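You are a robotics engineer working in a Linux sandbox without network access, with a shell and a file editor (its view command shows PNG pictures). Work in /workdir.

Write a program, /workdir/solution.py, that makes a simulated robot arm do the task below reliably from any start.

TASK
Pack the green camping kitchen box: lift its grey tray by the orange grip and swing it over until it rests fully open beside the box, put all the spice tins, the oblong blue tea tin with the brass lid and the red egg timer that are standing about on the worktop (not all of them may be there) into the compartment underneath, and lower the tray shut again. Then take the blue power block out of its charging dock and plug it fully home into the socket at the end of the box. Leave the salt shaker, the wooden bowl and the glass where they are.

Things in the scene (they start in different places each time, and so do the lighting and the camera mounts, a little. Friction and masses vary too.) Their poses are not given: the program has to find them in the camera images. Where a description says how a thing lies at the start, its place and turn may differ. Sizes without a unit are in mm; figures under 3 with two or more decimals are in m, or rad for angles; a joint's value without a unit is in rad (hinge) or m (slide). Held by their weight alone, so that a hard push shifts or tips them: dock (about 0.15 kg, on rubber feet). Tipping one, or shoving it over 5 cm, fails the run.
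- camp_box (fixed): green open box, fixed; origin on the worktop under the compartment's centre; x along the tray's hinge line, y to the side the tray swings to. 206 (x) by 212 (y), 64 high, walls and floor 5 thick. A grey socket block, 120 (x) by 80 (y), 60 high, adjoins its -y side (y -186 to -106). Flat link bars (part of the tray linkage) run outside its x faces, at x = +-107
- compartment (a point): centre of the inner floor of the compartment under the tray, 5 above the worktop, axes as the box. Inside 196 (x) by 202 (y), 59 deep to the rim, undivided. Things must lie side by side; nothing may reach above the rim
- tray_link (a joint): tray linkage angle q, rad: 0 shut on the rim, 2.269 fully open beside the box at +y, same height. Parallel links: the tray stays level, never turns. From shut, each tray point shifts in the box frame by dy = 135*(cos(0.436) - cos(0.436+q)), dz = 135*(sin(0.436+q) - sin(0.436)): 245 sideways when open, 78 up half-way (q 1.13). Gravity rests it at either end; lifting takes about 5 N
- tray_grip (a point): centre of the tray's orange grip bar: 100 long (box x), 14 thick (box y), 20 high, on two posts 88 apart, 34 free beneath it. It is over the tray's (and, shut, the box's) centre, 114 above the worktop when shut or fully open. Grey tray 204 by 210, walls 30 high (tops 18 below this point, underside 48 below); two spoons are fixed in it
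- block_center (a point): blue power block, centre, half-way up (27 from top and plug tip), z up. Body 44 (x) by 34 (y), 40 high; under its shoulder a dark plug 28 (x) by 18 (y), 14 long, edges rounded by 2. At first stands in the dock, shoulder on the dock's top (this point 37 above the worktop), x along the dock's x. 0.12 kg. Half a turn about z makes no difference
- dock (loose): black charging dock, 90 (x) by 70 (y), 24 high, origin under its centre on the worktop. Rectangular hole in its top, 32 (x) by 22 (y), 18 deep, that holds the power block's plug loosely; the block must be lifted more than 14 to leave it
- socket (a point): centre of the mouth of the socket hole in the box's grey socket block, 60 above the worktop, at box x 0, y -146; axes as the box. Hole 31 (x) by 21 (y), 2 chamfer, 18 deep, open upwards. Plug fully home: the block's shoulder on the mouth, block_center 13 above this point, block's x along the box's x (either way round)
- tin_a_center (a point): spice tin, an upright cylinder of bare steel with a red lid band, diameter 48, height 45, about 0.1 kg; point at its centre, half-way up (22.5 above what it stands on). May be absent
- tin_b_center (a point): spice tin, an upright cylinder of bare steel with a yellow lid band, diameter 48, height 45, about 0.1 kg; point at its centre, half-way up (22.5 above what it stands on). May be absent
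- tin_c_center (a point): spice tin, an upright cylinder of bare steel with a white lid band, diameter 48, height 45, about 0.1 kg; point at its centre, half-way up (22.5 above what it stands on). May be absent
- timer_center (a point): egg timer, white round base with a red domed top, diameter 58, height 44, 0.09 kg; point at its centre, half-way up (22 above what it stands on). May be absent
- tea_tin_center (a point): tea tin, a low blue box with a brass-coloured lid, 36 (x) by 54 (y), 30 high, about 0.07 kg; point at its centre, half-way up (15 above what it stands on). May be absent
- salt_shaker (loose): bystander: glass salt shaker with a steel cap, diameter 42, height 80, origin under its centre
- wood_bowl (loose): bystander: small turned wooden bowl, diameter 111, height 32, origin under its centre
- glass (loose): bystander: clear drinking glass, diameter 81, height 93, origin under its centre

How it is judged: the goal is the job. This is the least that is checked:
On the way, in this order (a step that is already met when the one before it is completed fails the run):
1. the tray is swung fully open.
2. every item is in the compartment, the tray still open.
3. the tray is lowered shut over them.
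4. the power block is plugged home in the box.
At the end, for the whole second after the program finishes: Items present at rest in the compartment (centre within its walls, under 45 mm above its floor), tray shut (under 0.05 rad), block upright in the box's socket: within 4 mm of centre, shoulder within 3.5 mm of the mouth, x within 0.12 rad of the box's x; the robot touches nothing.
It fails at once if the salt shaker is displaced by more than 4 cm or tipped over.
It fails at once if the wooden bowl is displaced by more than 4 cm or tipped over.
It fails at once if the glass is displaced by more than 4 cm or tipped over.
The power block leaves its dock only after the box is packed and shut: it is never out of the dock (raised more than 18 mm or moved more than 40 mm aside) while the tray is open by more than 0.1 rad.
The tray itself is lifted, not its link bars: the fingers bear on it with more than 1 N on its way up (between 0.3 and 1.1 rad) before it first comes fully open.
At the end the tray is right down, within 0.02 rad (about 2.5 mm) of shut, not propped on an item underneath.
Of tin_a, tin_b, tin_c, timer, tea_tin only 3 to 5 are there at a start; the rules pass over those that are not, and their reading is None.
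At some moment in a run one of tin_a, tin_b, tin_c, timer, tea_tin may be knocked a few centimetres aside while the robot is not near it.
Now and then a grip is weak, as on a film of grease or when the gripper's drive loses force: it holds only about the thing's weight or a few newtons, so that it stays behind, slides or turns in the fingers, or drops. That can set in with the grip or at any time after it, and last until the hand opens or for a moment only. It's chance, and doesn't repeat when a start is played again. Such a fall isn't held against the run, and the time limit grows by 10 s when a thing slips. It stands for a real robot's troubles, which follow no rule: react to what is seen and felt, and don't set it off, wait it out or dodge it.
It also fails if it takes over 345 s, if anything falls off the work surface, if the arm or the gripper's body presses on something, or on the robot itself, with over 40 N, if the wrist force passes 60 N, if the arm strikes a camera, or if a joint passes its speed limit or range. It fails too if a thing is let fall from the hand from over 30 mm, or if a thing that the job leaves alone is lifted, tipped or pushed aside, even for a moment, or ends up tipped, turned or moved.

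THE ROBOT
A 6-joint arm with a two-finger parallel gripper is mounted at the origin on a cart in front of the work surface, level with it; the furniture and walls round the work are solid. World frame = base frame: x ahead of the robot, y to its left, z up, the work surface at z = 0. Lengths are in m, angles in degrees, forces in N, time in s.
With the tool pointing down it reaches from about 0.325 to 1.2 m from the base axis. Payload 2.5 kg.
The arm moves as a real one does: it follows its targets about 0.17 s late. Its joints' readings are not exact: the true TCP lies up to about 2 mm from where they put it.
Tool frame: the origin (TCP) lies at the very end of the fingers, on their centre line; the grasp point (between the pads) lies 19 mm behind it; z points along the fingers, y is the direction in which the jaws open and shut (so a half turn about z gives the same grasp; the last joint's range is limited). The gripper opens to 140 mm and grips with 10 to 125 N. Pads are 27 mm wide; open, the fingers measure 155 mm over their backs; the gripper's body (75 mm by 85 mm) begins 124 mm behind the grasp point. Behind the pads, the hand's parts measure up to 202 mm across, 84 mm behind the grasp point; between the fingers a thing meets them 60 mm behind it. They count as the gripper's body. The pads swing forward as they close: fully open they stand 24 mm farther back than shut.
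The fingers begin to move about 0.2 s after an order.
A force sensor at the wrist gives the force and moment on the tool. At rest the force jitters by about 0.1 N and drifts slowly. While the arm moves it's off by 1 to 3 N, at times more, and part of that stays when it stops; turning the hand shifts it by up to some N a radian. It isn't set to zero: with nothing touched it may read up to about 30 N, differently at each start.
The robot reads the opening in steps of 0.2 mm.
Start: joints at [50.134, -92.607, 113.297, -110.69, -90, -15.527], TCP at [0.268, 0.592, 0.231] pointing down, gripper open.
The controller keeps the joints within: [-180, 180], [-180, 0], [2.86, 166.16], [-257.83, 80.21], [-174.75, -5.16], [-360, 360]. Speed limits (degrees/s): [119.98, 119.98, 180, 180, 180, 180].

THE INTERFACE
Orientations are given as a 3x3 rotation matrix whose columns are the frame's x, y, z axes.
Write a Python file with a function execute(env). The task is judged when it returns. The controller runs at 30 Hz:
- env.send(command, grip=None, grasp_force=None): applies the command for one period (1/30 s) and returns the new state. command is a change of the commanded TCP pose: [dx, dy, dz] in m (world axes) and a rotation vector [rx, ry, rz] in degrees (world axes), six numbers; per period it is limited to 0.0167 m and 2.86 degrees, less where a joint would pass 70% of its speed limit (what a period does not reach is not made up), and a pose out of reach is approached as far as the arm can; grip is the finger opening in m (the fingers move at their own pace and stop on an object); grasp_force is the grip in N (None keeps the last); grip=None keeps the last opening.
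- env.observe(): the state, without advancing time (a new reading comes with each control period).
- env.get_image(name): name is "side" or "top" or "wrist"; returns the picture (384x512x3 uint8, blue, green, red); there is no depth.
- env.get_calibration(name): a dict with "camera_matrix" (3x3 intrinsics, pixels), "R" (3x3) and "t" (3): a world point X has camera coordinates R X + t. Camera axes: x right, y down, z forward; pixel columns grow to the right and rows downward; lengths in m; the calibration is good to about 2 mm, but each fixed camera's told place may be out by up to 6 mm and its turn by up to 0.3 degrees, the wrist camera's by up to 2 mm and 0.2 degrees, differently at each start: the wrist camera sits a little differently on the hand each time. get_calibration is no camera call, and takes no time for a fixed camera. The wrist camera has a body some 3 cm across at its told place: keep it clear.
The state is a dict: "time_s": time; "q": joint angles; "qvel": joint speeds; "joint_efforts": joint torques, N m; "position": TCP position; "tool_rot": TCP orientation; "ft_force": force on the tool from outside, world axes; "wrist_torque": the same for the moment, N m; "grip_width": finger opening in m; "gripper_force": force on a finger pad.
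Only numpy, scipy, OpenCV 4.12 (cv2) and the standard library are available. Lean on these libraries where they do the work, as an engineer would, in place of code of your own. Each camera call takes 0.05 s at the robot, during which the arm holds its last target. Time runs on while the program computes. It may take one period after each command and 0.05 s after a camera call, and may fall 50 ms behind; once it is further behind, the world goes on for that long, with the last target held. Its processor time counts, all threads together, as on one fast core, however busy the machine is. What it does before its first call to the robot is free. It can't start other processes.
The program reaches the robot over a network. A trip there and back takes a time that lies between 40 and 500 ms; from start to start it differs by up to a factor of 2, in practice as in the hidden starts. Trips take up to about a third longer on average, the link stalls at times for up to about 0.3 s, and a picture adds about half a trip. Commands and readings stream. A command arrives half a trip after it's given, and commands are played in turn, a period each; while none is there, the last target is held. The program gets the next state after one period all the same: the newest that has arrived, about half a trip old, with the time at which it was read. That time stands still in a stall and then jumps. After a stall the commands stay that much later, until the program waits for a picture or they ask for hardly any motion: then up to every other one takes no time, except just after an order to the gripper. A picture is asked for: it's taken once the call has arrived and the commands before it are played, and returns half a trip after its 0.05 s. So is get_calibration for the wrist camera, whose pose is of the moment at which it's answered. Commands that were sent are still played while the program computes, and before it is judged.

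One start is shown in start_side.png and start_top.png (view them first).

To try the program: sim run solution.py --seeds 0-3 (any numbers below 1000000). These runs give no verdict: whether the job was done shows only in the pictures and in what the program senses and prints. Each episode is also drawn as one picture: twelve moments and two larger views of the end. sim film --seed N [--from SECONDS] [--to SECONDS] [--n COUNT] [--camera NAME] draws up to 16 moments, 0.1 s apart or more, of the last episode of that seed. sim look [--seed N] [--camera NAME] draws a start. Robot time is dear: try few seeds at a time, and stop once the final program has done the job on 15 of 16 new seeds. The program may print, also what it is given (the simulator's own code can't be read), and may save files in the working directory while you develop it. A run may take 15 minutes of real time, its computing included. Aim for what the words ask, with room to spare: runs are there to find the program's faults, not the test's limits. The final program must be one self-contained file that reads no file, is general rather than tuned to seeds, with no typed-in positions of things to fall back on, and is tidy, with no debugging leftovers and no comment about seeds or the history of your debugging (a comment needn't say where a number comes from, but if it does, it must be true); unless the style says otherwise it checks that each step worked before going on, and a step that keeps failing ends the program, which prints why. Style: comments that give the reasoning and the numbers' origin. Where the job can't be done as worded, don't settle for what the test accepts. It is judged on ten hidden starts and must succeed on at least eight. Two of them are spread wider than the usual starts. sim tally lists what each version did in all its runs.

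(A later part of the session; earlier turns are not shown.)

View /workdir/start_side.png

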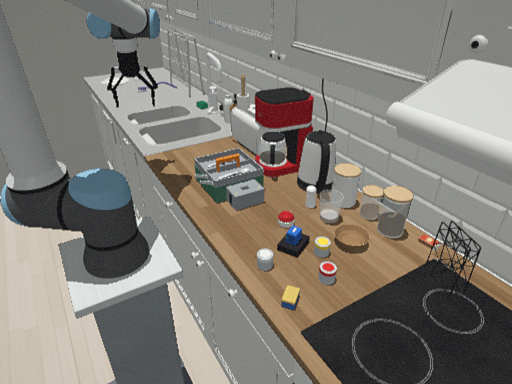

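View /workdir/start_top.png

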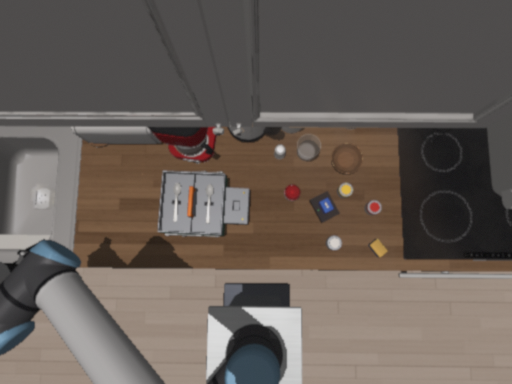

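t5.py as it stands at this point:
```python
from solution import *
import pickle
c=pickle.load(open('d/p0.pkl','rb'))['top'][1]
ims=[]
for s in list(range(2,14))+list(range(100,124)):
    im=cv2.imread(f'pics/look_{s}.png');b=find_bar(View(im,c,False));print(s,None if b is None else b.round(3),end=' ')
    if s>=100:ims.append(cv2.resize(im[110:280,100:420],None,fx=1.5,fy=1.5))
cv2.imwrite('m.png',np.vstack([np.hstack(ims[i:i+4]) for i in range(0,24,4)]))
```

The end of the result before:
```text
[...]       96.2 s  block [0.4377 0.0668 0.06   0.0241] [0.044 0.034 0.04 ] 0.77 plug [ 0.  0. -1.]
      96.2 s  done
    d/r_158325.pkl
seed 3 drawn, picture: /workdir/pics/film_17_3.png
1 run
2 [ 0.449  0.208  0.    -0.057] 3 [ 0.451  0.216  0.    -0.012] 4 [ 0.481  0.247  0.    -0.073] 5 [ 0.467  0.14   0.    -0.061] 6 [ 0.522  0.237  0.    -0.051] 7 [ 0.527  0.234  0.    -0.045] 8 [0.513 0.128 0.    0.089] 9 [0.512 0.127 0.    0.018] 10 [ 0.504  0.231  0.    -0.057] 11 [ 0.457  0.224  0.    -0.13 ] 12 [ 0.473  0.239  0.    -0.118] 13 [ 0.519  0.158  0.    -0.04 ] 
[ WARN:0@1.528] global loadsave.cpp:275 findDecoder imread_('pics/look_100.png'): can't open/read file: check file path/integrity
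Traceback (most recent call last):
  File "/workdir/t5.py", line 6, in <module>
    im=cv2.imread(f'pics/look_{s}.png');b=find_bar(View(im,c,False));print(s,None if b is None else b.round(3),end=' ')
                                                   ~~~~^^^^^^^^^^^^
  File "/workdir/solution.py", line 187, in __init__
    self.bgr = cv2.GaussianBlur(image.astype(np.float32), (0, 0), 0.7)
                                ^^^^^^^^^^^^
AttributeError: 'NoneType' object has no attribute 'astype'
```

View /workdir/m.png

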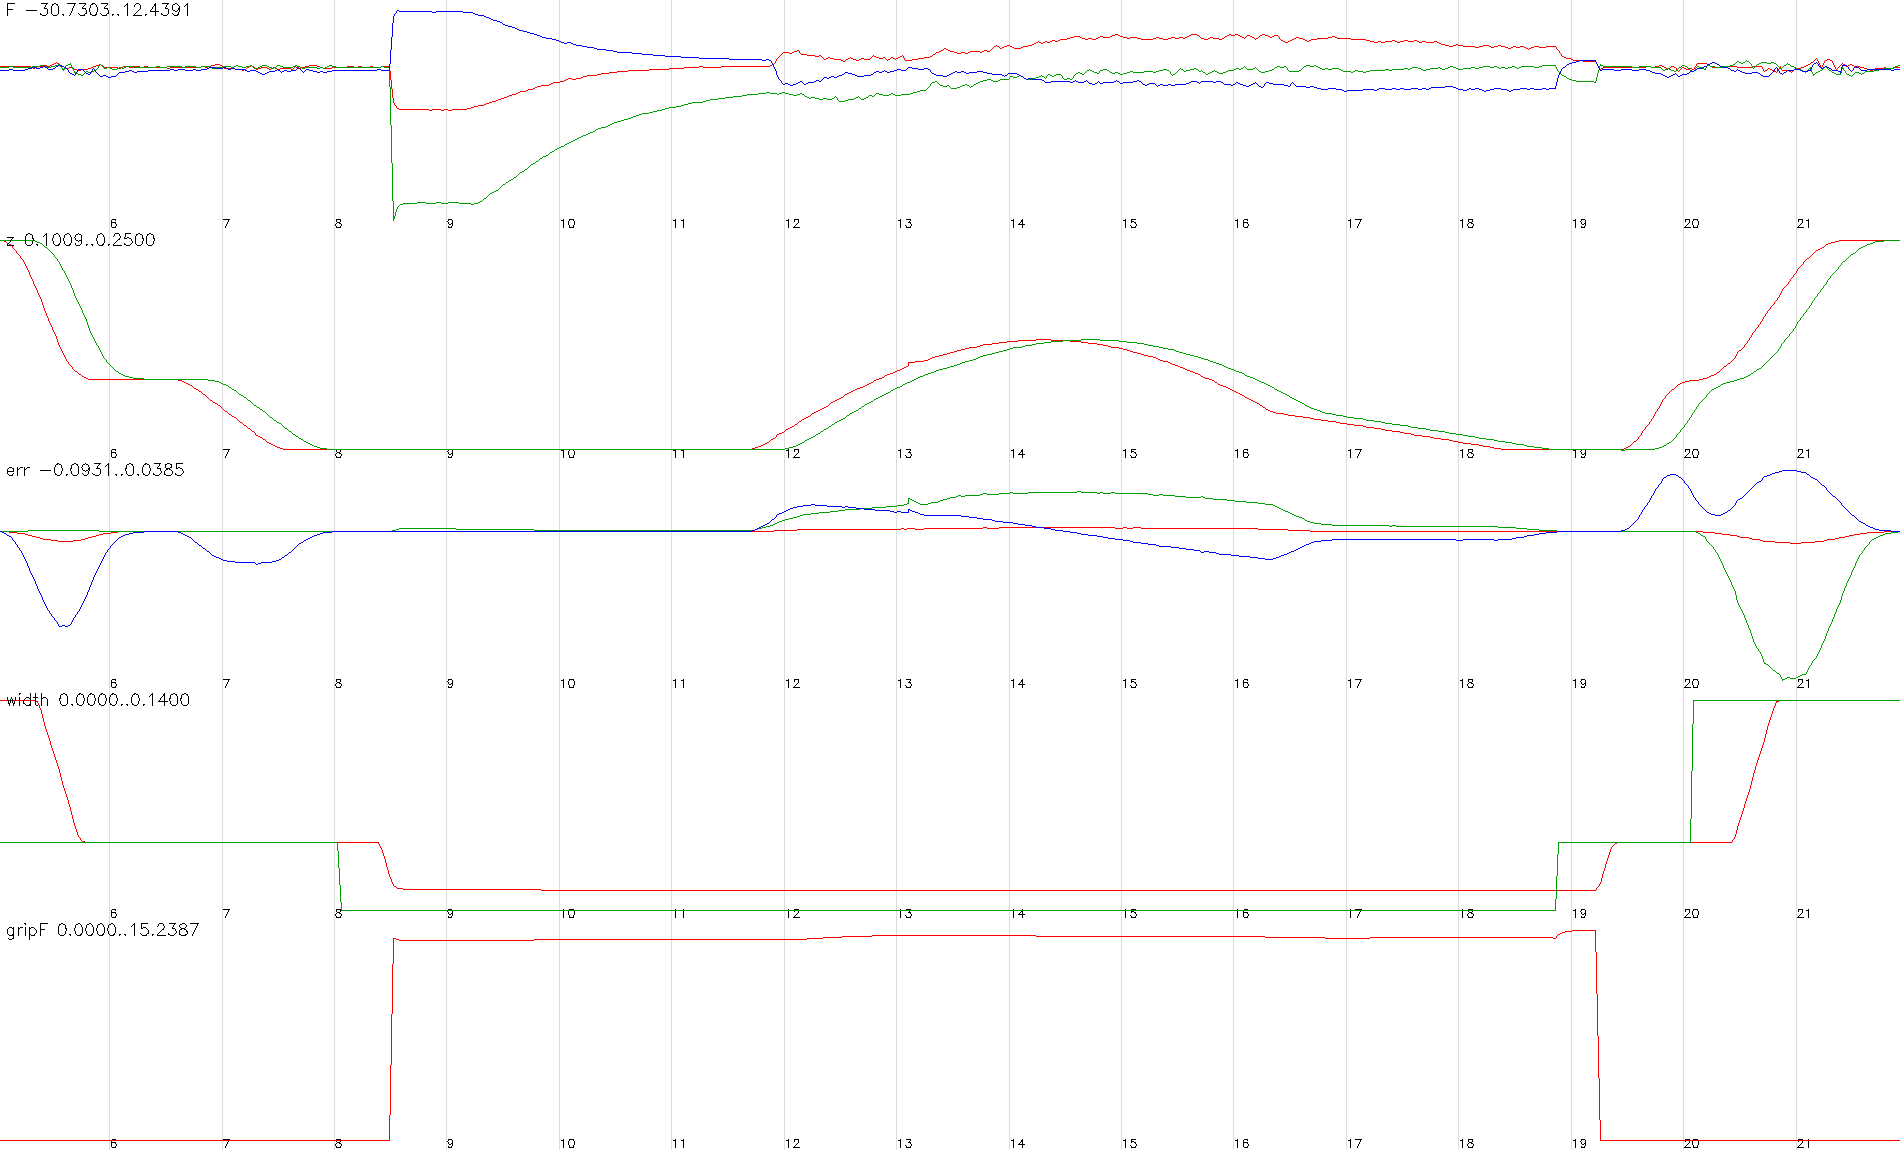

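```bash
cd /workdir; ls pics | grep look | sort -V | tail -2; sed -i 's/range(100,124)/range(14,38)/; s/s>=100/s>=14/' t5.py; python3 t5.py
```

View /workdir/m.png

```bash
cd /workdir; cat c_arm.py d_job.py | head -700
```

```text
look_36.png
look_37.png
2 [ 0.449  0.208  0.    -0.057] 3 [ 0.451  0.216  0.    -0.012] 4 [ 0.481  0.247  0.    -0.073] 5 [ 0.467  0.14   0.    -0.061] 6 [ 0.522  0.237  0.    -0.051] 7 [ 0.527  0.234  0.    -0.045] 8 [0.513 0.128 0.    0.089] 9 [0.512 0.127 0.    0.018] 10 [ 0.504  0.231  0.    -0.057] 11 [ 0.457  0.224  0.    -0.13 ] 12 [ 0.473  0.239  0.    -0.118] 13 [ 0.519  0.158  0.    -0.04 ] 14 [ 0.507  0.27   0.    -0.137] 15 [ 0.433  0.182  0.    -0.026] 16 [ 0.49   0.083  0.    -0.032] 17 [0.469 0.138 0.    0.078] 18 [ 0.508  0.125  0.    -0.092] 19 [0.438 0.19  0.    0.026] 20 [ 0.501  0.137  0.    -0.053] 21 [0.447 0.237 0.    0.031] 22 [ 0.506  0.11   0.    -0.066] 23 [ 0.437  0.119  0.    -0.066] 24 [ 0.501  0.163  0.    -0.039] 25 [0.477 0.173 0.    0.024] 26 [ 0.486  0.224  0.    -0.096] 27 [0.504 0.205 0.    0.003] 28 [0.454 0.033 0.    0.006] 29 [0.436 0.131 0.    0.018] 30 [0.488 0.299 0.    0.039] 31 [ 0.498  0.148  0.    -0.06 ] 32 [ 0.499  0.242  0.    -0.084] 33 [ 0.5    0.11   0.    -0.055] 34 [0.465 0.197 0.    0.026] 35 [0.436 0.247 0.    0.003] 36 [ 0.514  0.157  0.    -0.045] 37 [ 0.473  0.217  0.    -0.092]
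```

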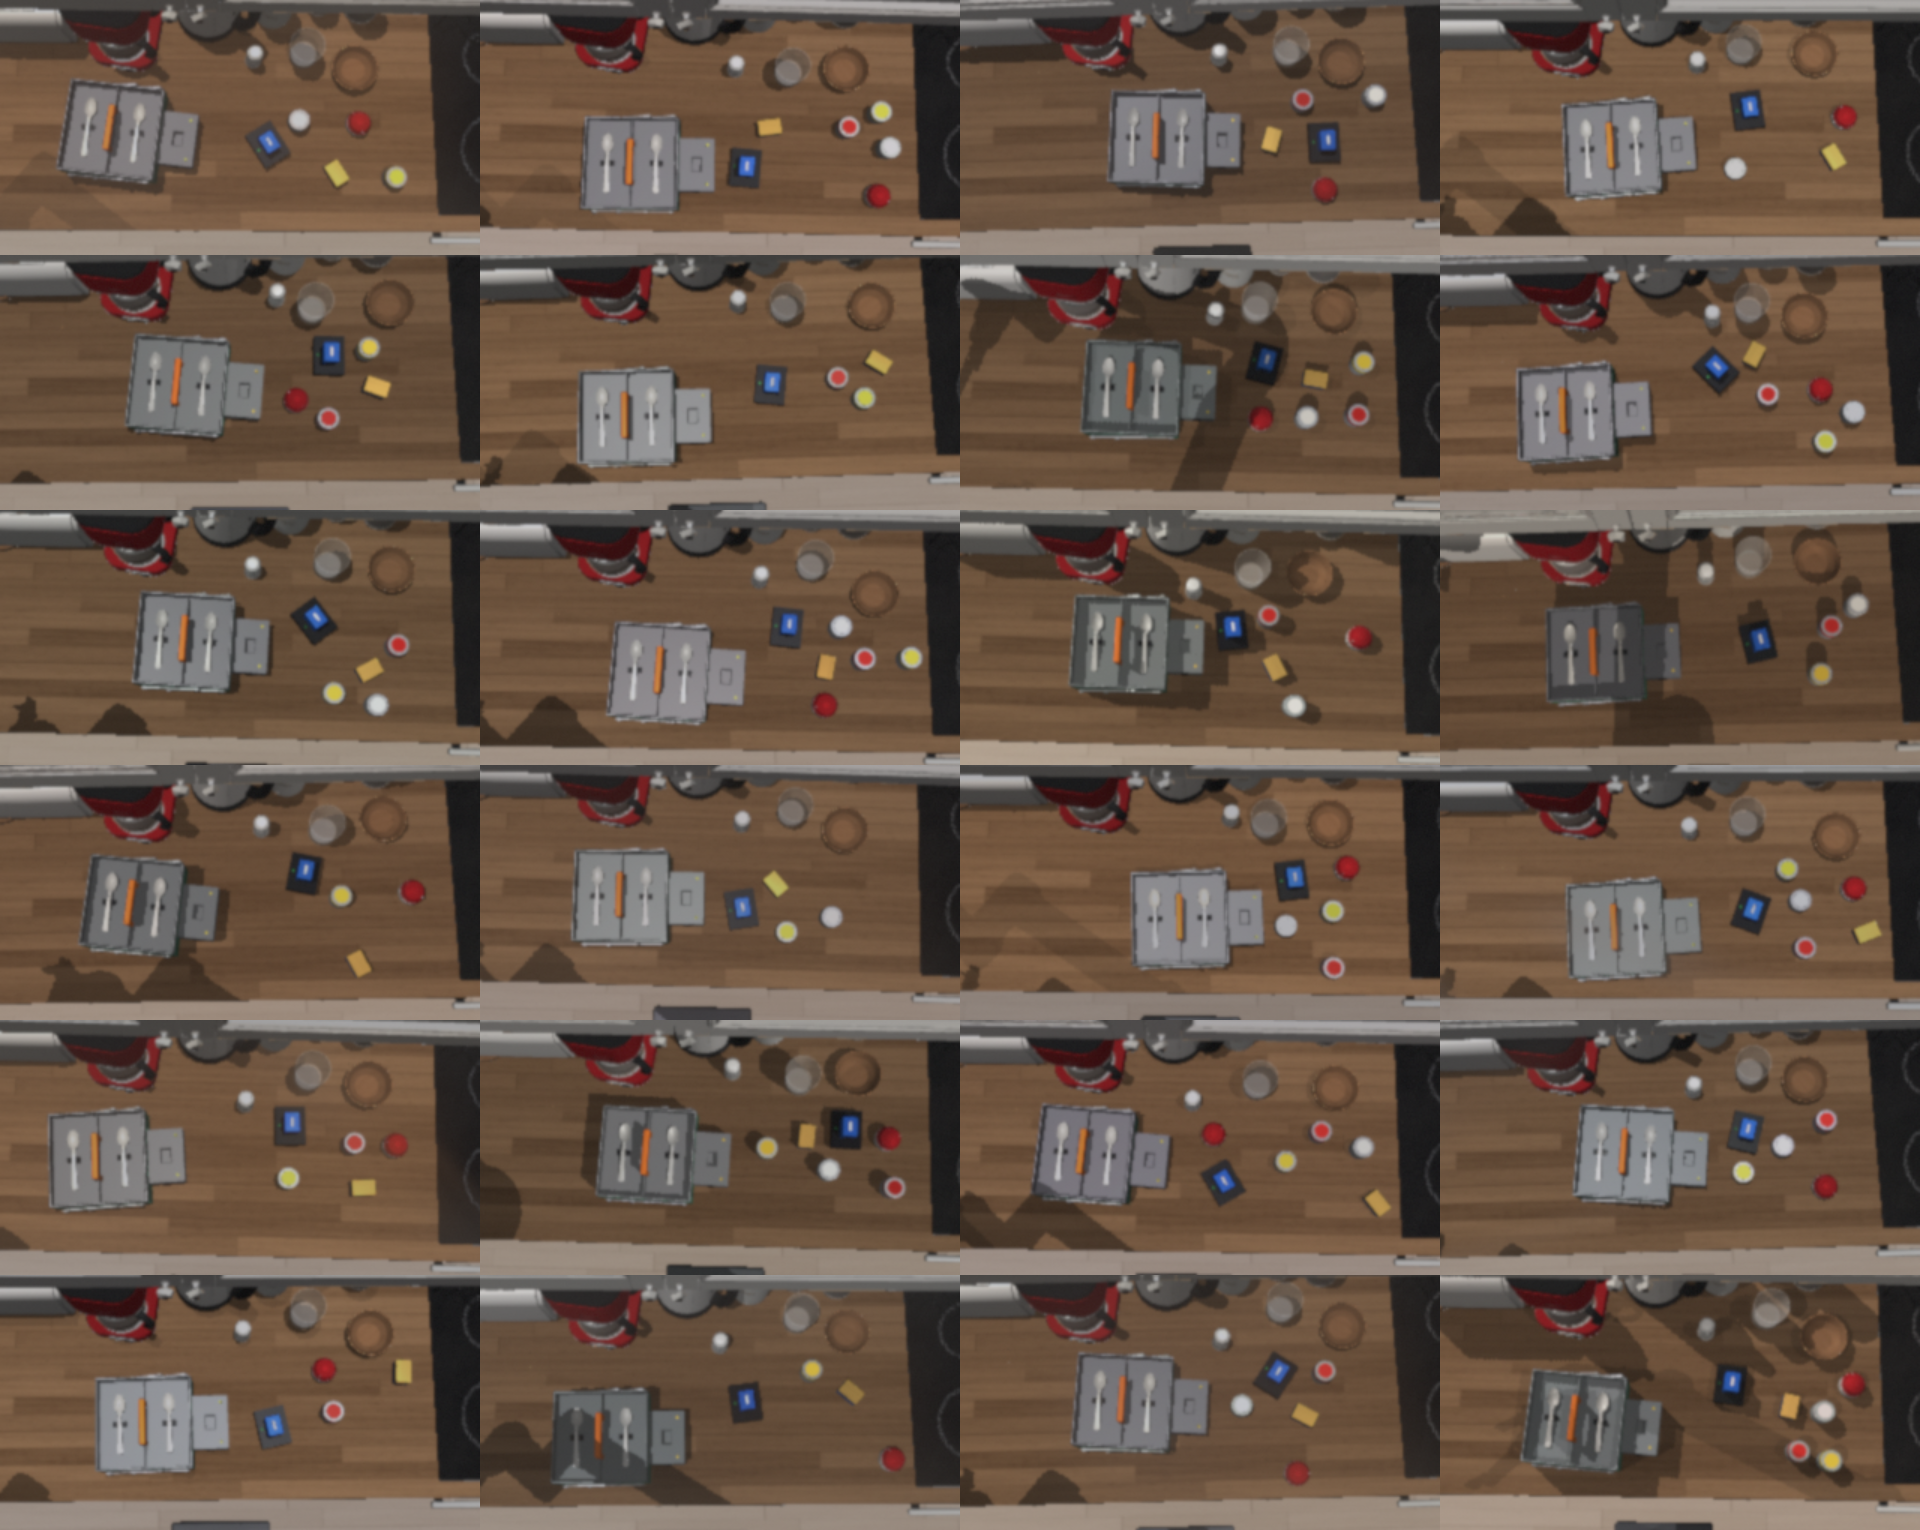

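```text

# ================================= Arm ========================================

def tool_rotation(aim):
    """The hand's orientation for an aim (x, y, z, yaw, pitch).

    Pitch turns it about the jaws' axis, the wrist towards the camera's side.
    Where the wrist would then meet the cabinets or the hood, the hand leans
    away as well.  Low down the wrist fits under them, so the lean fades out
    there and things are gripped and set down with the hand straight.
    """
    rotation = Rotation.from_euler("ZYX", [aim[3], aim[4], np.pi])
    back = -rotation.apply([0, 0, WRIST])
    wrist = aim[:3] + back
    away = np.array([min(0, WRIST_MAX_X - wrist[0]), max(0, WRIST_MIN_Y - wrist[1]), 0.0])
    away *= np.clip((wrist[2] - WRIST_LOW_Z) / 0.02, 0, 1)
    return Rotation.from_rotvec(np.cross([0, 0, 1], away) / back[2]) * rotation


class Arm:
    """Smooth, guarded moves on top of the controller's stream of small steps."""

    def __init__(self, env):
        self.env = env
        self.state = env.observe()
        matrix = np.asarray(self.state["tool_rot"])
        self.rotation = Rotation.from_matrix(matrix)
        self.aim = np.array([*self.position, np.arctan2(matrix[1, 0], matrix[0, 0]), 0])
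        self.opening, self.grip_force = FULL_OPENING, GRIP_FORCE
        self.rest_force = np.zeros(3)
        self.was_weak = False        # whether the present grip has been felt to weaken

    @property
    def position(self):
        return np.array(self.state["position"])

    @property
    def width(self):
        return self.state["grip_width"]

    @property
    def force(self):
        """The force on the hand since the last zero_force()."""
        return np.asarray(self.state["ft_force"]) - self.rest_force

    def to_hand(self, point):
        """A world point in the hand's frame."""
        return (point - self.position) @ np.asarray(self.state["tool_rot"])

    def step(self, aim=None):
        aim = self.aim if aim is None else aim
        rotation = tool_rotation(aim)
        turn = (rotation * self.rotation.inv()).as_rotvec(degrees=True)
        self.state = self.env.send(np.r_[aim[:3] - self.aim[:3], turn],
                                   grip=self.opening, grasp_force=self.grip_force)
        self.aim, self.rotation = aim, rotation
        self.was_weak |= self.weak()

    def wait(self, seconds):
        """Wait by the readings' clock, which stands still while the link stalls."""
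        end = self.state["time_s"] + seconds
        while self.state["time_s"] < end:
            self.step()

    def settle(self):
        """Wait until the readings show the arm at its aim, or held short of it."""
        end = self.state["time_s"] + 1.5
        while self.state["time_s"] < end:
            self.step()
            turn = Rotation.from_matrix(self.state["tool_rot"]) * self.rotation.inv()
            if (np.linalg.norm(self.position - self.aim[:3]) < 0.0006 and turn.magnitude() < 0.003
                    and np.abs(self.state["qvel"]).max() < 0.6):
                return

    def zero_force(self):
        self.settle()
        readings = []
        for _ in range(4):
            self.step()
            readings.append(self.state["ft_force"])
        self.rest_force = np.mean(readings, axis=0)

    def follow(self, path, speed, stop=None, yielding=None):
        """Follow a path of aims from rest to rest.  False if `stop` cut it short.

        `speed` is one number, or one for each stretch of the path.
        `yielding(i)` is a matrix that picks the directions in which the hand gives
        way to the force it feels, at the path's i-th point.
        """
        turns = Rotation.concatenate([tool_rotation(aim) for aim in path])
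        pace = np.maximum(np.linalg.norm(np.diff(path[:, :3], axis=0), axis=1) / speed,
                          (turns[1:] * turns[:-1].inv()).magnitude() / TURN_SPEED)
        clock = np.r_[0, np.cumsum(pace + 1e-6)]
        # The speed rises and falls over this long, by averaging over the even pace.
        ramp = int((0.2 + np.max(speed)) / PERIOD)
        even = np.arange(0, clock[-1] + PERIOD, PERIOD).clip(max=clock[-1])
        times = np.convolve(np.pad(even, ramp - 1, mode="edge"), np.full(ramp, 1 / ramp), "valid")
        given = np.zeros(5)
        for time in times:
            index = np.interp(time, clock, np.arange(len(path)))
            if yielding:
                given[:3] += give_way(yielding(int(index)) @ self.force)
            self.step(np.array([np.interp(time, clock, column) for column in path.T]) + given)
            if stop and stop():
                return False
        return True

    def move(self, position, yaw=None, pitch=0.0, speed=FAST, stop=None, yielding=None):
        """A straight move."""
        aim = np.array([*position, self.aim[3] if yaw is None else yaw, pitch])
        aim[:2] *= max(1, MIN_REACH / np.hypot(*aim[:2]))
        return self.follow(np.linspace(self.aim, aim, 40), speed, stop, yielding)

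    def move_z(self, z, **options):
        return self.move([*self.aim[:2], z], pitch=self.aim[4], **options)

    def press_down(self, z, speed, stop=None, yielding=None):
        """Go down to z.  Returns the height at which something was met, or None.

        The reading is late by the link and the arm's lag, so the aim has gone on
        past the touch by then, and is brought back to it.
        """
        def touched():
            return self.force[2] > TOUCH

        self.move_z(z, speed=speed, yielding=yielding, stop=lambda: touched() or (stop and stop()))
        end = self.state["time_s"] + 1.0
        while (not touched() and self.position[2] > self.aim[2] + 0.0003
               and self.state["time_s"] < end):
            self.step()
        if not touched():
            return None
        height = self.position[2]
        while self.aim[2] < height:
            self.step(self.aim + [0, 0, min(0.005, height - self.aim[2] + 1e-6), 0, 0])
        return height

    def lower(self, z, top):
        """Bring what is held down to z, or until it touches.  False if it is lost.

        `top` is the height of its top once it is down.  Should it drop out, the
        fingers shut and would strike that top before the news arrived, so they
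        creep past that height.  Below it the thing lands before it can leave them.
        """
        def lost():
            return self.width < width - 0.006

        self.zero_force()
        for goal, speed in ((top + 0.003, SLOW), (top - 0.005, 1.5 * CREEP), (z, SLOW)):
            goal = max(goal, z)
            while self.aim[2] > goal + 0.0005 and not self.empty():
                # After a slip it hangs lower, and is pinched harder: it must be landed gently.
                width = self.width
                gentle = self.was_weak and goal < top
                if self.press_down(goal, 1.5 * CREEP if gentle else speed, stop=lost) is not None:
                    return not self.empty()
                if lost():
                    self.wait(0.4)
        return not self.empty()

    def set_fingers(self, opening):
        """Set an opening and wait until the fingers have stopped; returns the width."""
        self.opening = opening
        began, before = self.state["time_s"], self.width
        still_since, last = began, before
        while abs(self.width - opening) > 0.001:
            self.step()
            now = self.state["time_s"]
            if abs(self.width - last) > 0.0005:
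                still_since, last = now, self.width
            started = abs(self.width - before) > 0.002 or now > began + 1.2
            if started and now > still_since + 0.25:
                break
        return self.width

    def grip(self, force):
        self.grip_force = force
        width = self.set_fingers(0.0)
        self.was_weak = False
        return width

    def weak(self):
        """Whether the pads press too lightly; weak grips read a third to a half of the order."""
        return self.state["gripper_force"] < 0.7 * self.grip_force

    def relax(self):
        """Give way sideways after gripping: 0.002 off centre on a fixed thing makes 25 N."""
        end = self.state["time_s"] + 4
        while np.linalg.norm(self.force[:2]) > TOUCH and self.state["time_s"] < end:
            self.step(self.aim + np.r_[give_way(self.force * [1, 1, 0]), 0, 0])

    def empty(self):
        """Whether the closing fingers have met nothing; the thinnest thing is 0.014."""
        return self.width < 0.008

    def look(self):
        self.settle()
        view = View(self.env.get_image("wrist"), self.env.get_calibration("wrist"))
        self.step()
        return view

    def rise(self, z):
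        """Straight up to z, if not there yet."""
        if self.aim[2] < z - 0.001:
            self.move_z(z, speed=BRISK)

    def look_from(self, position, yaw=HOME_YAW):
        """Rise to a safe height, go to the position with the hand open, and look."""
        self.rise(CARRY_Z)
        self.opening = FULL_OPENING
        self.move(position, yaw)
        self.set_fingers(FULL_OPENING)
        return self.look()


def give_way(force):
    """How far to yield to a force in one period.

    At 18 N/mm this rate undoes a force in about 0.8 s, which a delay of 0.6 s
    leaves stable.  The first 3 N are the sensor's error and are ignored.
    """
    size = np.linalg.norm(force)
    return force / max(size, 1e-9) * max(size - 3, 0) * 0.00007 * PERIOD


def hand_clearance(obstacles, aim, opening):
    """The least gap between the upright hand and obstacles (points at their full height).

    In the wrist picture the pads are 0.008 thick for 0.062 from their tips; above
    that the knuckles stand 0.031 out, as the told width of 0.202 says.
    """
    x, y, above = local(obstacles, aim).T
    knuckles = above > 0.058
    gaps = np.c_[np.abs(x) - np.where(knuckles, 0.020, 0.0135),
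                 np.abs(y) - opening / 2 - np.where(knuckles, 0.031, 0.008)]
    gap = np.linalg.norm(np.maximum(gaps, 0), axis=1) + np.minimum(gaps.max(axis=1), 0)
    return gap[above > -0.004].min(initial=1.0)


# =============================== Planning =====================================

def body_of(thing):
    return place(thing.shape.points, thing.pose)


def distance(a, b):
    return np.linalg.norm(a[:2] - b[:2])


def farthest_x(y):
    return COFFEE_MAX_X if y > COFFEE_Y else ITEM_MAX_X


def plan_grasp(thing, obstacles, spare=0.010):
    """The grasp from above with the most room: its aim, the thing's width, the opening."""
    size = np.ptp(thing.shape.points, axis=0)
    if thing.shape.round:
        choices = [(yaw, size[1]) for yaw in HOME_YAW + np.radians(np.arange(-90, 90, 10))]
    else:
        choices = [(near_home(thing.pose[3]), size[1]), (near_home(thing.pose[3] + np.pi / 2), size[0])]
    best, most = None, -np.inf
    for yaw, width in choices:
        for inside in (spare, spare / 2):
            grasp = np.array([*thing.pose[:2], thing.pose[2] + GRASP_Z, yaw])
            outside = min(hand_clearance(obstacles, grasp, width + 2 * inside), 0.015)
            # Room on both faces of the fingers counts first, then a narrow grip and little turning.
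            merit = min(inside, outside) + 0.5 * outside - 0.05 * width - 0.0003 * abs(yaw - HOME_YAW)
            if merit > most:
                best, most = (grasp, width, width + 2 * inside), merit
    return best


def plan_spot(box, held, opening, obstacles):
    """Where in the compartment to set down an item, given by its points in the hand's frame.

    The side away from the items fills first, so nothing is carried over packed ones.
    """
    obstacles = np.vstack([obstacles, rim_of(place(cuboid(*2 * INNER, 0, RIM_Z), box))])
    footprint = hull(held[:, :2])
    normals = along(footprint, 32)[1]
    extents = (footprint @ normals.T).max(axis=0)
    steps = np.arange(-0.072, 0.073, 0.004)
    grid = sorted(((x, y) for x in steps for y in steps), key=lambda p: -p[0] - 3 * p[1])
    for gap in (0.012, 0.008, 0.004):
        for turn in (0, np.pi / 2):
            for x, y in grid:
                spot = np.array([*place([x, y, FLOOR_Z + GRASP_Z], box), near_home(box[3] + turn)])
                if (hand_clearance(obstacles, spot, opening) > gap
                        and (local(obstacles, spot)[:, :2] @ normals.T - extents).max(axis=1).min() > gap):
                    return spot
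    raise Failure("there is no room left in the compartment")


# ================================= Job ========================================

class Job:
    def __init__(self, env):
        self.env, self.arm = env, Arm(env)
        self.box = None
        self.shut_tray = None        # the shut tray's pose as the camera sees it
        self.tray_open = False
        self.empty_box_view = None
        self.least_score = 0.55      # how well an outline must fit to count as an item
        self.fixed = {}              # the dock and the bystanders, by name
        self.items = []              # the items on the worktop
        self.packed = []             # the items in the compartment
        # Points of whatever was seen but not recognised; they are kept clear of.
        self.clutter = self.packed_clutter = np.empty((0, 3))

    def run(self):
        self.find_box()
        self.swing_tray(TRAY_OPEN)
        self.pack()
        self.swing_tray(0.0)
        self.plug_in()

    def say(self, text):
        print(f"{self.arm.state['time_s']:6.1f} s  {text}")

    def in_box(self, *point):
        return place(point, self.box)

    def fixed_bodies(self):
        shift = tray_shift(TRAY_OPEN if self.tray_open else 0)
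        bodies = [place(body, self.box) for body in (BODY, SOCKET_BLOCK, TRAY + shift, BAR + shift)]
        bodies += [body_of(thing) for thing in self.fixed.values()]
        if self.tray_open and "dock" in self.fixed:
            bodies.append(place(BLOCK + [0, 0, DOCK_Z], self.fixed["dock"].pose))
        return bodies

    def obstacles(self):
        bodies = self.fixed_bodies() + [body_of(item) for item in self.items]
        return np.vstack([self.clutter] + [rim_of(body) for body in bodies])

    def close_on(self, grasp, width, opening, force=GRIP_FORCE, pitch=0.0):
        """Come down round a thing and grip it.  False, with the hand open, if that failed."""
        arm = self.arm
        arm.opening = opening
        arm.move([*grasp[:2], max(CARRY_Z, grasp[2] + 0.05)], grasp[3], pitch)
        arm.set_fingers(opening)
        arm.move_z(grasp[2] + 0.05)
        arm.zero_force()
        if arm.press_down(grasp[2], SLOW) is not None:
            self.say("the fingers met something on the way down")
            return False
        if abs(arm.grip(force) - width) > 0.007:
            self.say(f"gripped {arm.width:.3f} instead of {width:.3f}")
            arm.set_fingers(opening)
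            return False
        if arm.weak():
            self.say("the grip is weak: taking a new one")
            arm.set_fingers(opening)
            return False
< truncated lines 354-414 >
... the bar's whole height and stay 0.005 above the tray's walls.
        points = place([tray_shift(q) + [0, 0, 0.101] for q in angles], self.box)
        yaw = HOME_YAW + self.box[3]
        # Any lean that the cabinets call for is taken beforehand, so the bar is not twisted.
        pitch = 1.05 * np.arcsin(max(0, points[:, 0].max() - WRIST_MAX_X) / WRIST)
        opening = 0.045

        def across_the_arc(i):
            a = LINK_REST + angles[i]
            tangent = self.in_box(0, np.sin(a), np.cos(a)) - self.box[:3]
            return np.eye(3) - np.outer(tangent, tangent)

        if self.close_on(np.r_[points[0], yaw], 0.014, opening, TRAY_GRIP_FORCE, pitch):
            points += arm.aim[:3] - points[0]
            # It lands slowly, in case it has slid in the pads or something is under it.
            speeds = np.where(np.abs(angles[1:] - goal) < 0.2, 0.015, SLOW)
            if arm.follow(np.c_[points, np.tile([yaw, pitch], (len(points), 1))], speeds,
                          stop=lambda: arm.empty() or np.linalg.norm(arm.force) > 30,
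                          yielding=across_the_arc):
                arm.settle()
            else:
                self.say("the tray slipped from the fingers" if arm.empty() else "the tray met resistance")
            if arm.empty():
                arm.move_z(arm.aim[2] + 0.03)
            arm.set_fingers(opening)
        arm.rise(0.15)

    # ---- Looking for things --------------------------------------------------

    def free_worktop(self, view):
        """The pixels of the worktop that nothing known and fixed covers."""
        visible = view.clear & view.worktop
        for body in self.fixed_bodies():
            visible &= ~view.cover(body, grow=3)
        return visible

    def note_fixed(self, views):
        """Find the dock and the bystanders, each in the view that shows it best."""
        found = []
        for view in views:
            found += find_things(view, view.not_wood, self.free_worktop(view), 0,
                                 ITEMS + [SHAKER, GLASS, DOCK])[0]
            found.append(find_bowl(view))
        for shape in (DOCK, SHAKER, GLASS, BOWL):
            alike = [thing for thing in found if thing.shape is shape]
            if alike:
                self.fixed[shape.name] = max(alike, key=lambda thing: thing.score)
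        self.say("to keep clear of: " + listed(self.fixed.values()))

    def note_items(self, view):
        """Bring the list of items up to date with a view; returns those seen in it."""
        visible = self.free_worktop(view)
        seen, rest = find_things(view, view.not_wood, visible, 0, ITEMS + FALLEN, self.least_score)
        seen = [item for item in seen if item.pose[0] < farthest_x(item.pose[1])]
        # What this view shows only in part is remembered, unless it is now seen better.
        kept = [old for old in self.items if not view.shows(body_of(old), visible)
                and not any(distance(old.pose, new.pose) < 0.03 and new.score > old.score - 0.15
                            for new in seen)]
        seen = [new for new in seen if all(distance(old.pose, new.pose) >= 0.03 for old in kept)]
        self.items = kept + seen
        for item in kept:
            rest &= ~view.cover(body_of(item), grow=6)
        self.clutter = as_obstacle(view, rest & ~view.hob, DOCK_Z + BLOCK_HEIGHT)
        return seen

    def survey(self):
        """Two views of the worktop, so that what a finger hides in one shows in the other."""
        views = [self.arm.look_from([WRIST_MAX_X - 0.01, y, 0.36]) for y in SURVEY_Y]
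        if not self.fixed:
            self.note_fixed(views)
        self.items = []
        for view in views:
            self.note_items(view)
        self.say("on the worktop: " + listed(self.items))

    def note_compartment(self, view):
        mouth = place(cuboid(*2 * INNER - 0.004, RIM_Z, RIM_Z), self.box)
        self.packed, rest = find_things(view, solid(~view.green), view.clear & view.cover(mouth),
                                        FLOOR_Z, ITEMS + FALLEN, self.least_score - 0.1)
        self.packed_clutter = as_obstacle(view, rest, RIM_Z)
        self.say("in the box: " + listed(self.packed) + f" rest {rest.sum()}")

    # ---- Packing ---------------------------------------------------------------

    def pack(self):
        self.survey()
        setbacks = 0
        while self.items:
            # The nearest first, so that nothing is carried over other items.
            item = min(self.items, key=lambda thing: distance(thing.pose, self.box))
            count, total = len(self.packed), len(self.packed) + len(self.items)
            if self.pack_item(item):
                view = self.look_at_box()
                self.note_compartment(view)
                if len(self.packed) <= count:
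                    self.look_for_dropped(item.shape.name, view, total)
            setbacks += len(self.packed) <= count
            if setbacks > 2 * TRIES:
                raise Failure(f"the {item.shape.name} could not be packed")
            if not self.items:
                self.survey()        # one may have been knocked out of the views so far
        if len(self.packed) < 3:
            raise Failure(f"only {len(self.packed)} items were found, and there are at least 3")

    def look_for_dropped(self, name, box_view, total):
        """Account for all the items again after one did not arrive in the compartment."""
        found = find_on_socket_block(box_view, self.empty_box_view, self.box, name)
        if found:
            self.say("on the socket block: " + listed([found]))
            self.items.append(found)
            return
        for _ in range(2):
            self.survey()
            self.note_items(box_view)
            if len(self.items) + len(self.packed) >= total:
                return
            # It may lean on something, and then fits its shape less well.
            self.least_score = 0.3
            box_view = self.look_at_box()
            self.note_compartment(box_view)
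        raise Failure(f"the dropped {name} is nowhere to be seen")

    def look_closely(self, item):
        """The item as it stands just now (it may have been knocked), or None."""
        if item.pose[2] > 0:
            return item              # on the socket block, where it was seen a moment ago
        # With much of the black hob in the picture the camera would overexpose the wood.
        view = self.arm.look_from([min(item.pose[0] + 0.02, farthest_x(item.pose[1])),
                                   max(item.pose[1], HOB_Y + 0.13), 0.17])
        return next((seen for seen in self.note_items(view) if distance(seen.pose, item.pose) < 0.03), None)

    def pack_item(self, listed_item):
        """Take an item to the compartment.  Returns False if it is still on the list."""
        item = self.look_closely(listed_item)
        if item is None:
            self.say(f"the {listed_item.shape.name} is not where it was")
            self.survey()
            return False
        self.items = [thing for thing in self.items if thing is not item]
        grasp, width, opening = plan_grasp(item, self.obstacles())
        self.say(f"grasp {item.shape.name} {grasp.round(3)} {width:.3f} {opening:.3f} {item.score:.2f} clear {hand_clearance(self.obstacles(), grasp, opening):.3f}")
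        height, opening_inside = item.shape.points[:, 2].max(), width + 0.010
        spot = plan_spot(self.box, local(body_of(item), grasp), opening_inside,
                         np.vstack([self.packed_clutter] + [rim_of(body_of(t)) for t in self.packed]))
        if not self.close_on(grasp, width, opening):
            if item.pose[2] == 0:
                self.items.append(item)
                return False
        elif self.lift(height):
            self.set_down(spot, FLOOR_Z + height, opening_inside)
        return True

    def lift(self, height):
        """Lift the gripped thing, which is this tall.  Returns whether it can be carried on."""
        arm = self.arm
        start, opening = arm.aim[2], arm.width + 0.010
        arm.move_z(start + PLUG_LENGTH, speed=SLOW)      # gently off its place, or out of its hole
        arm.rise(max(CARRY_Z, start + 0.05))
        arm.settle()
        if arm.empty():
            self.say("it slipped from the fingers")
            return False
        if arm.weak():
            self.say("the grip has gone weak: putting it back")
            if arm.lower(start, start - GRASP_Z + height):
                arm.set_fingers(opening)
            return False
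        return True

    def carry(self, spot, pitch=0.0):
        """Carry what is held to above a spot.  Returns whether it is still in the hand."""
        if not self.arm.move([*spot[:2], self.arm.aim[2]], spot[3], pitch, stop=self.arm.empty):
            self.say("it slipped from the fingers on the way")
        return not self.arm.empty()

    def set_down(self, spot, top, opening, pitch=0.0):
        """Carry what is held to a spot, where its top will be at `top`, and let go of it."""
        if self.carry(spot, pitch):
            if self.arm.lower(spot[2], top):
                self.say(f"down {self.arm.aim[2] - spot[2]:.4f} {self.arm.was_weak}")
                self.arm.set_fingers(opening)
            else:
                self.say("it slipped from the fingers on the way down")

    # ---- The power block -----------------------------------------------------

    def plug_in(self):
        socket = self.find_socket()
        near = self.fixed["dock"].pose if "dock" in self.fixed else socket
        for attempt in range(2 * TRIES + 1):
            block, plug = self.find_block(near)
            upright = plug[2] < 0
            # Short of home the plug would be on the mouth, 0.014 higher, or wedged askew.
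            if (upright and block.pose[2] == SOCKET_Z and distance(block.pose, socket) < 0.003
                    and abs(np.sin(block.pose[3] - socket[3])) < 0.1):
                self.say(f"the power block is home {(block.pose - socket).round(4)}")
                return
            if attempt < 2 * TRIES:
                if upright:
                    self.take_to_socket(block, socket)
                else:
                    self.stand_up(block, plug)
                near = self.arm.position
        raise Failure("the power block could not be plugged in")

    def find_socket(self):
        """The socket's pose, from close by and with the hand turned as it is when plugging.

        The camera's own error is then the same for the socket as for the block in
        the hand, and cancels.
        """
        for forward in (0.05, 0.08, 0.02):
            view = self.arm.look_from(self.in_box(forward, SOCKET_Y, 0.15), HOME_YAW + self.box[3])
            visible = view.clear & ~view.cover(place(np.vstack([BODY, TRAY]), self.box), grow=5)
            pose, score = fit_grey(view, visible, [SOCKET_BLOCK], self.box, (0, 1), 6)
            self.say(f"socket {(pose - self.box).round(4)} {score:.2f}")
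            if score > 0.6:
                return np.array([*place([0, SOCKET_Y, SOCKET_Z], pose), self.box[3]])
        raise Failure("the socket block was not found")

    def views_of_block(self, near):
        """Two views of the whole block, 0.14 apart so that they give its height."""
        further = [[WRIST_MAX_X - 0.01, y, 0.36] for y in (*SURVEY_Y, self.box[1])]
        near = np.array(near[:2])
        for _ in range(2 * TRIES):
            x = min(near[0] + 0.02, farthest_x(near[1] + 0.07))
            views = [self.arm.look_from([x, near[1] + side, 0.19]) for side in (0.07, -0.07)]
            places = [view.points(mask, 0.05).mean(axis=0)[:2]
                      for view in views if (mask := block_outline(view)) is not None]
            if len(places) == 2 and distance(np.mean(places, axis=0), near) < 0.025:
                return views
            while not places and further:
                view = self.arm.look_from(further.pop(0))
                if (mask := block_outline(view)) is not None:
                    places = [view.points(mask, 0.05).mean(axis=0)[:2]]
            if not places:
                break
            near = np.mean(places, axis=0)
        raise Failure("the power block is nowhere to be seen")

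    def find_block(self, near):
        """The block's body, however it lies, and the direction in which its plug points."""
        views = self.views_of_block(near)
        outlines = [block_outline(view) for view in views]
        labels = [find_label(view) for view in views]
        centre = triangulate(views, outlines)
        upright = all(label is not None for label in labels)
        if upright:
            top = triangulate(views, labels)
            upright = distance(top, centre) < 0.008      # otherwise the label is on a side
        yaw = rectangle(views[0].points(outlines[0], centre[2]))[3]

        def fitted(shape, turn):
            bottom = top[2] - BLOCK_HEIGHT if upright else centre[2] - shape.points[:, 2].max() / 2
            # The heights of what it can rest on are known better than its own is measured.
            levels = np.array([0, DOCK_Z, SOCKET_Z])
            if upright:
                levels = np.r_[levels[1:], levels + PLUG_LENGTH]
            level = levels[np.argmin(np.abs(levels - bottom))]
            rests = abs(level - bottom) < (0.005 if upright else 0.011)
            pose = [*centre[:2], level if rests else bottom, yaw + turn]
            poses, scores = zip(*(fit(view, soft(outline), view.clear, [shape.points], pose)
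                                  for view, outline in zip(views, outlines)))
            return Thing(shape, np.mean(poses, axis=0), np.mean(scores))

        block = max((fitted(shape, turn) for shape in BLOCK_SHAPES[:1 if upright else 3]
                     for turn in (0, np.pi / 2)), key=lambda thing: thing.score)
        plug = np.array([0, 0, -1.0]) if upright else plug_direction(views, outlines, block)
        self.say(f"block {block.pose.round(4)} {np.ptp(block.shape.points, axis=0)} {block.score:.2f} plug {plug.round(2)}")
        return block, plug

    def grasp_block(self, block, yaw):
        """Grip the block from above and lift it clear.  Returns the grasp, or None."""
        grasp = np.array([*block.pose[:2], block.pose[2] + GRASP_Z, near_home(yaw)])
        width = np.ptp(local(body_of(block), grasp)[:, 1])
        obstacles = self.obstacles()
        for spare in (0.010, 0.005):
            if hand_clearance(obstacles, grasp, width + 2 * spare) > 0.002:
                return grasp if self.close_on(grasp, width, width + 2 * spare) else None
        raise Failure("the power block lies where the fingers cannot get round it")

    def take_to_socket(self, block, socket):
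        arm = self.arm
        if self.grasp_block(block, block.pose[3]) is None:
            return
        # While the block still rests on something its height is known, so one
        # picture shows exactly where in the hand it is.
```

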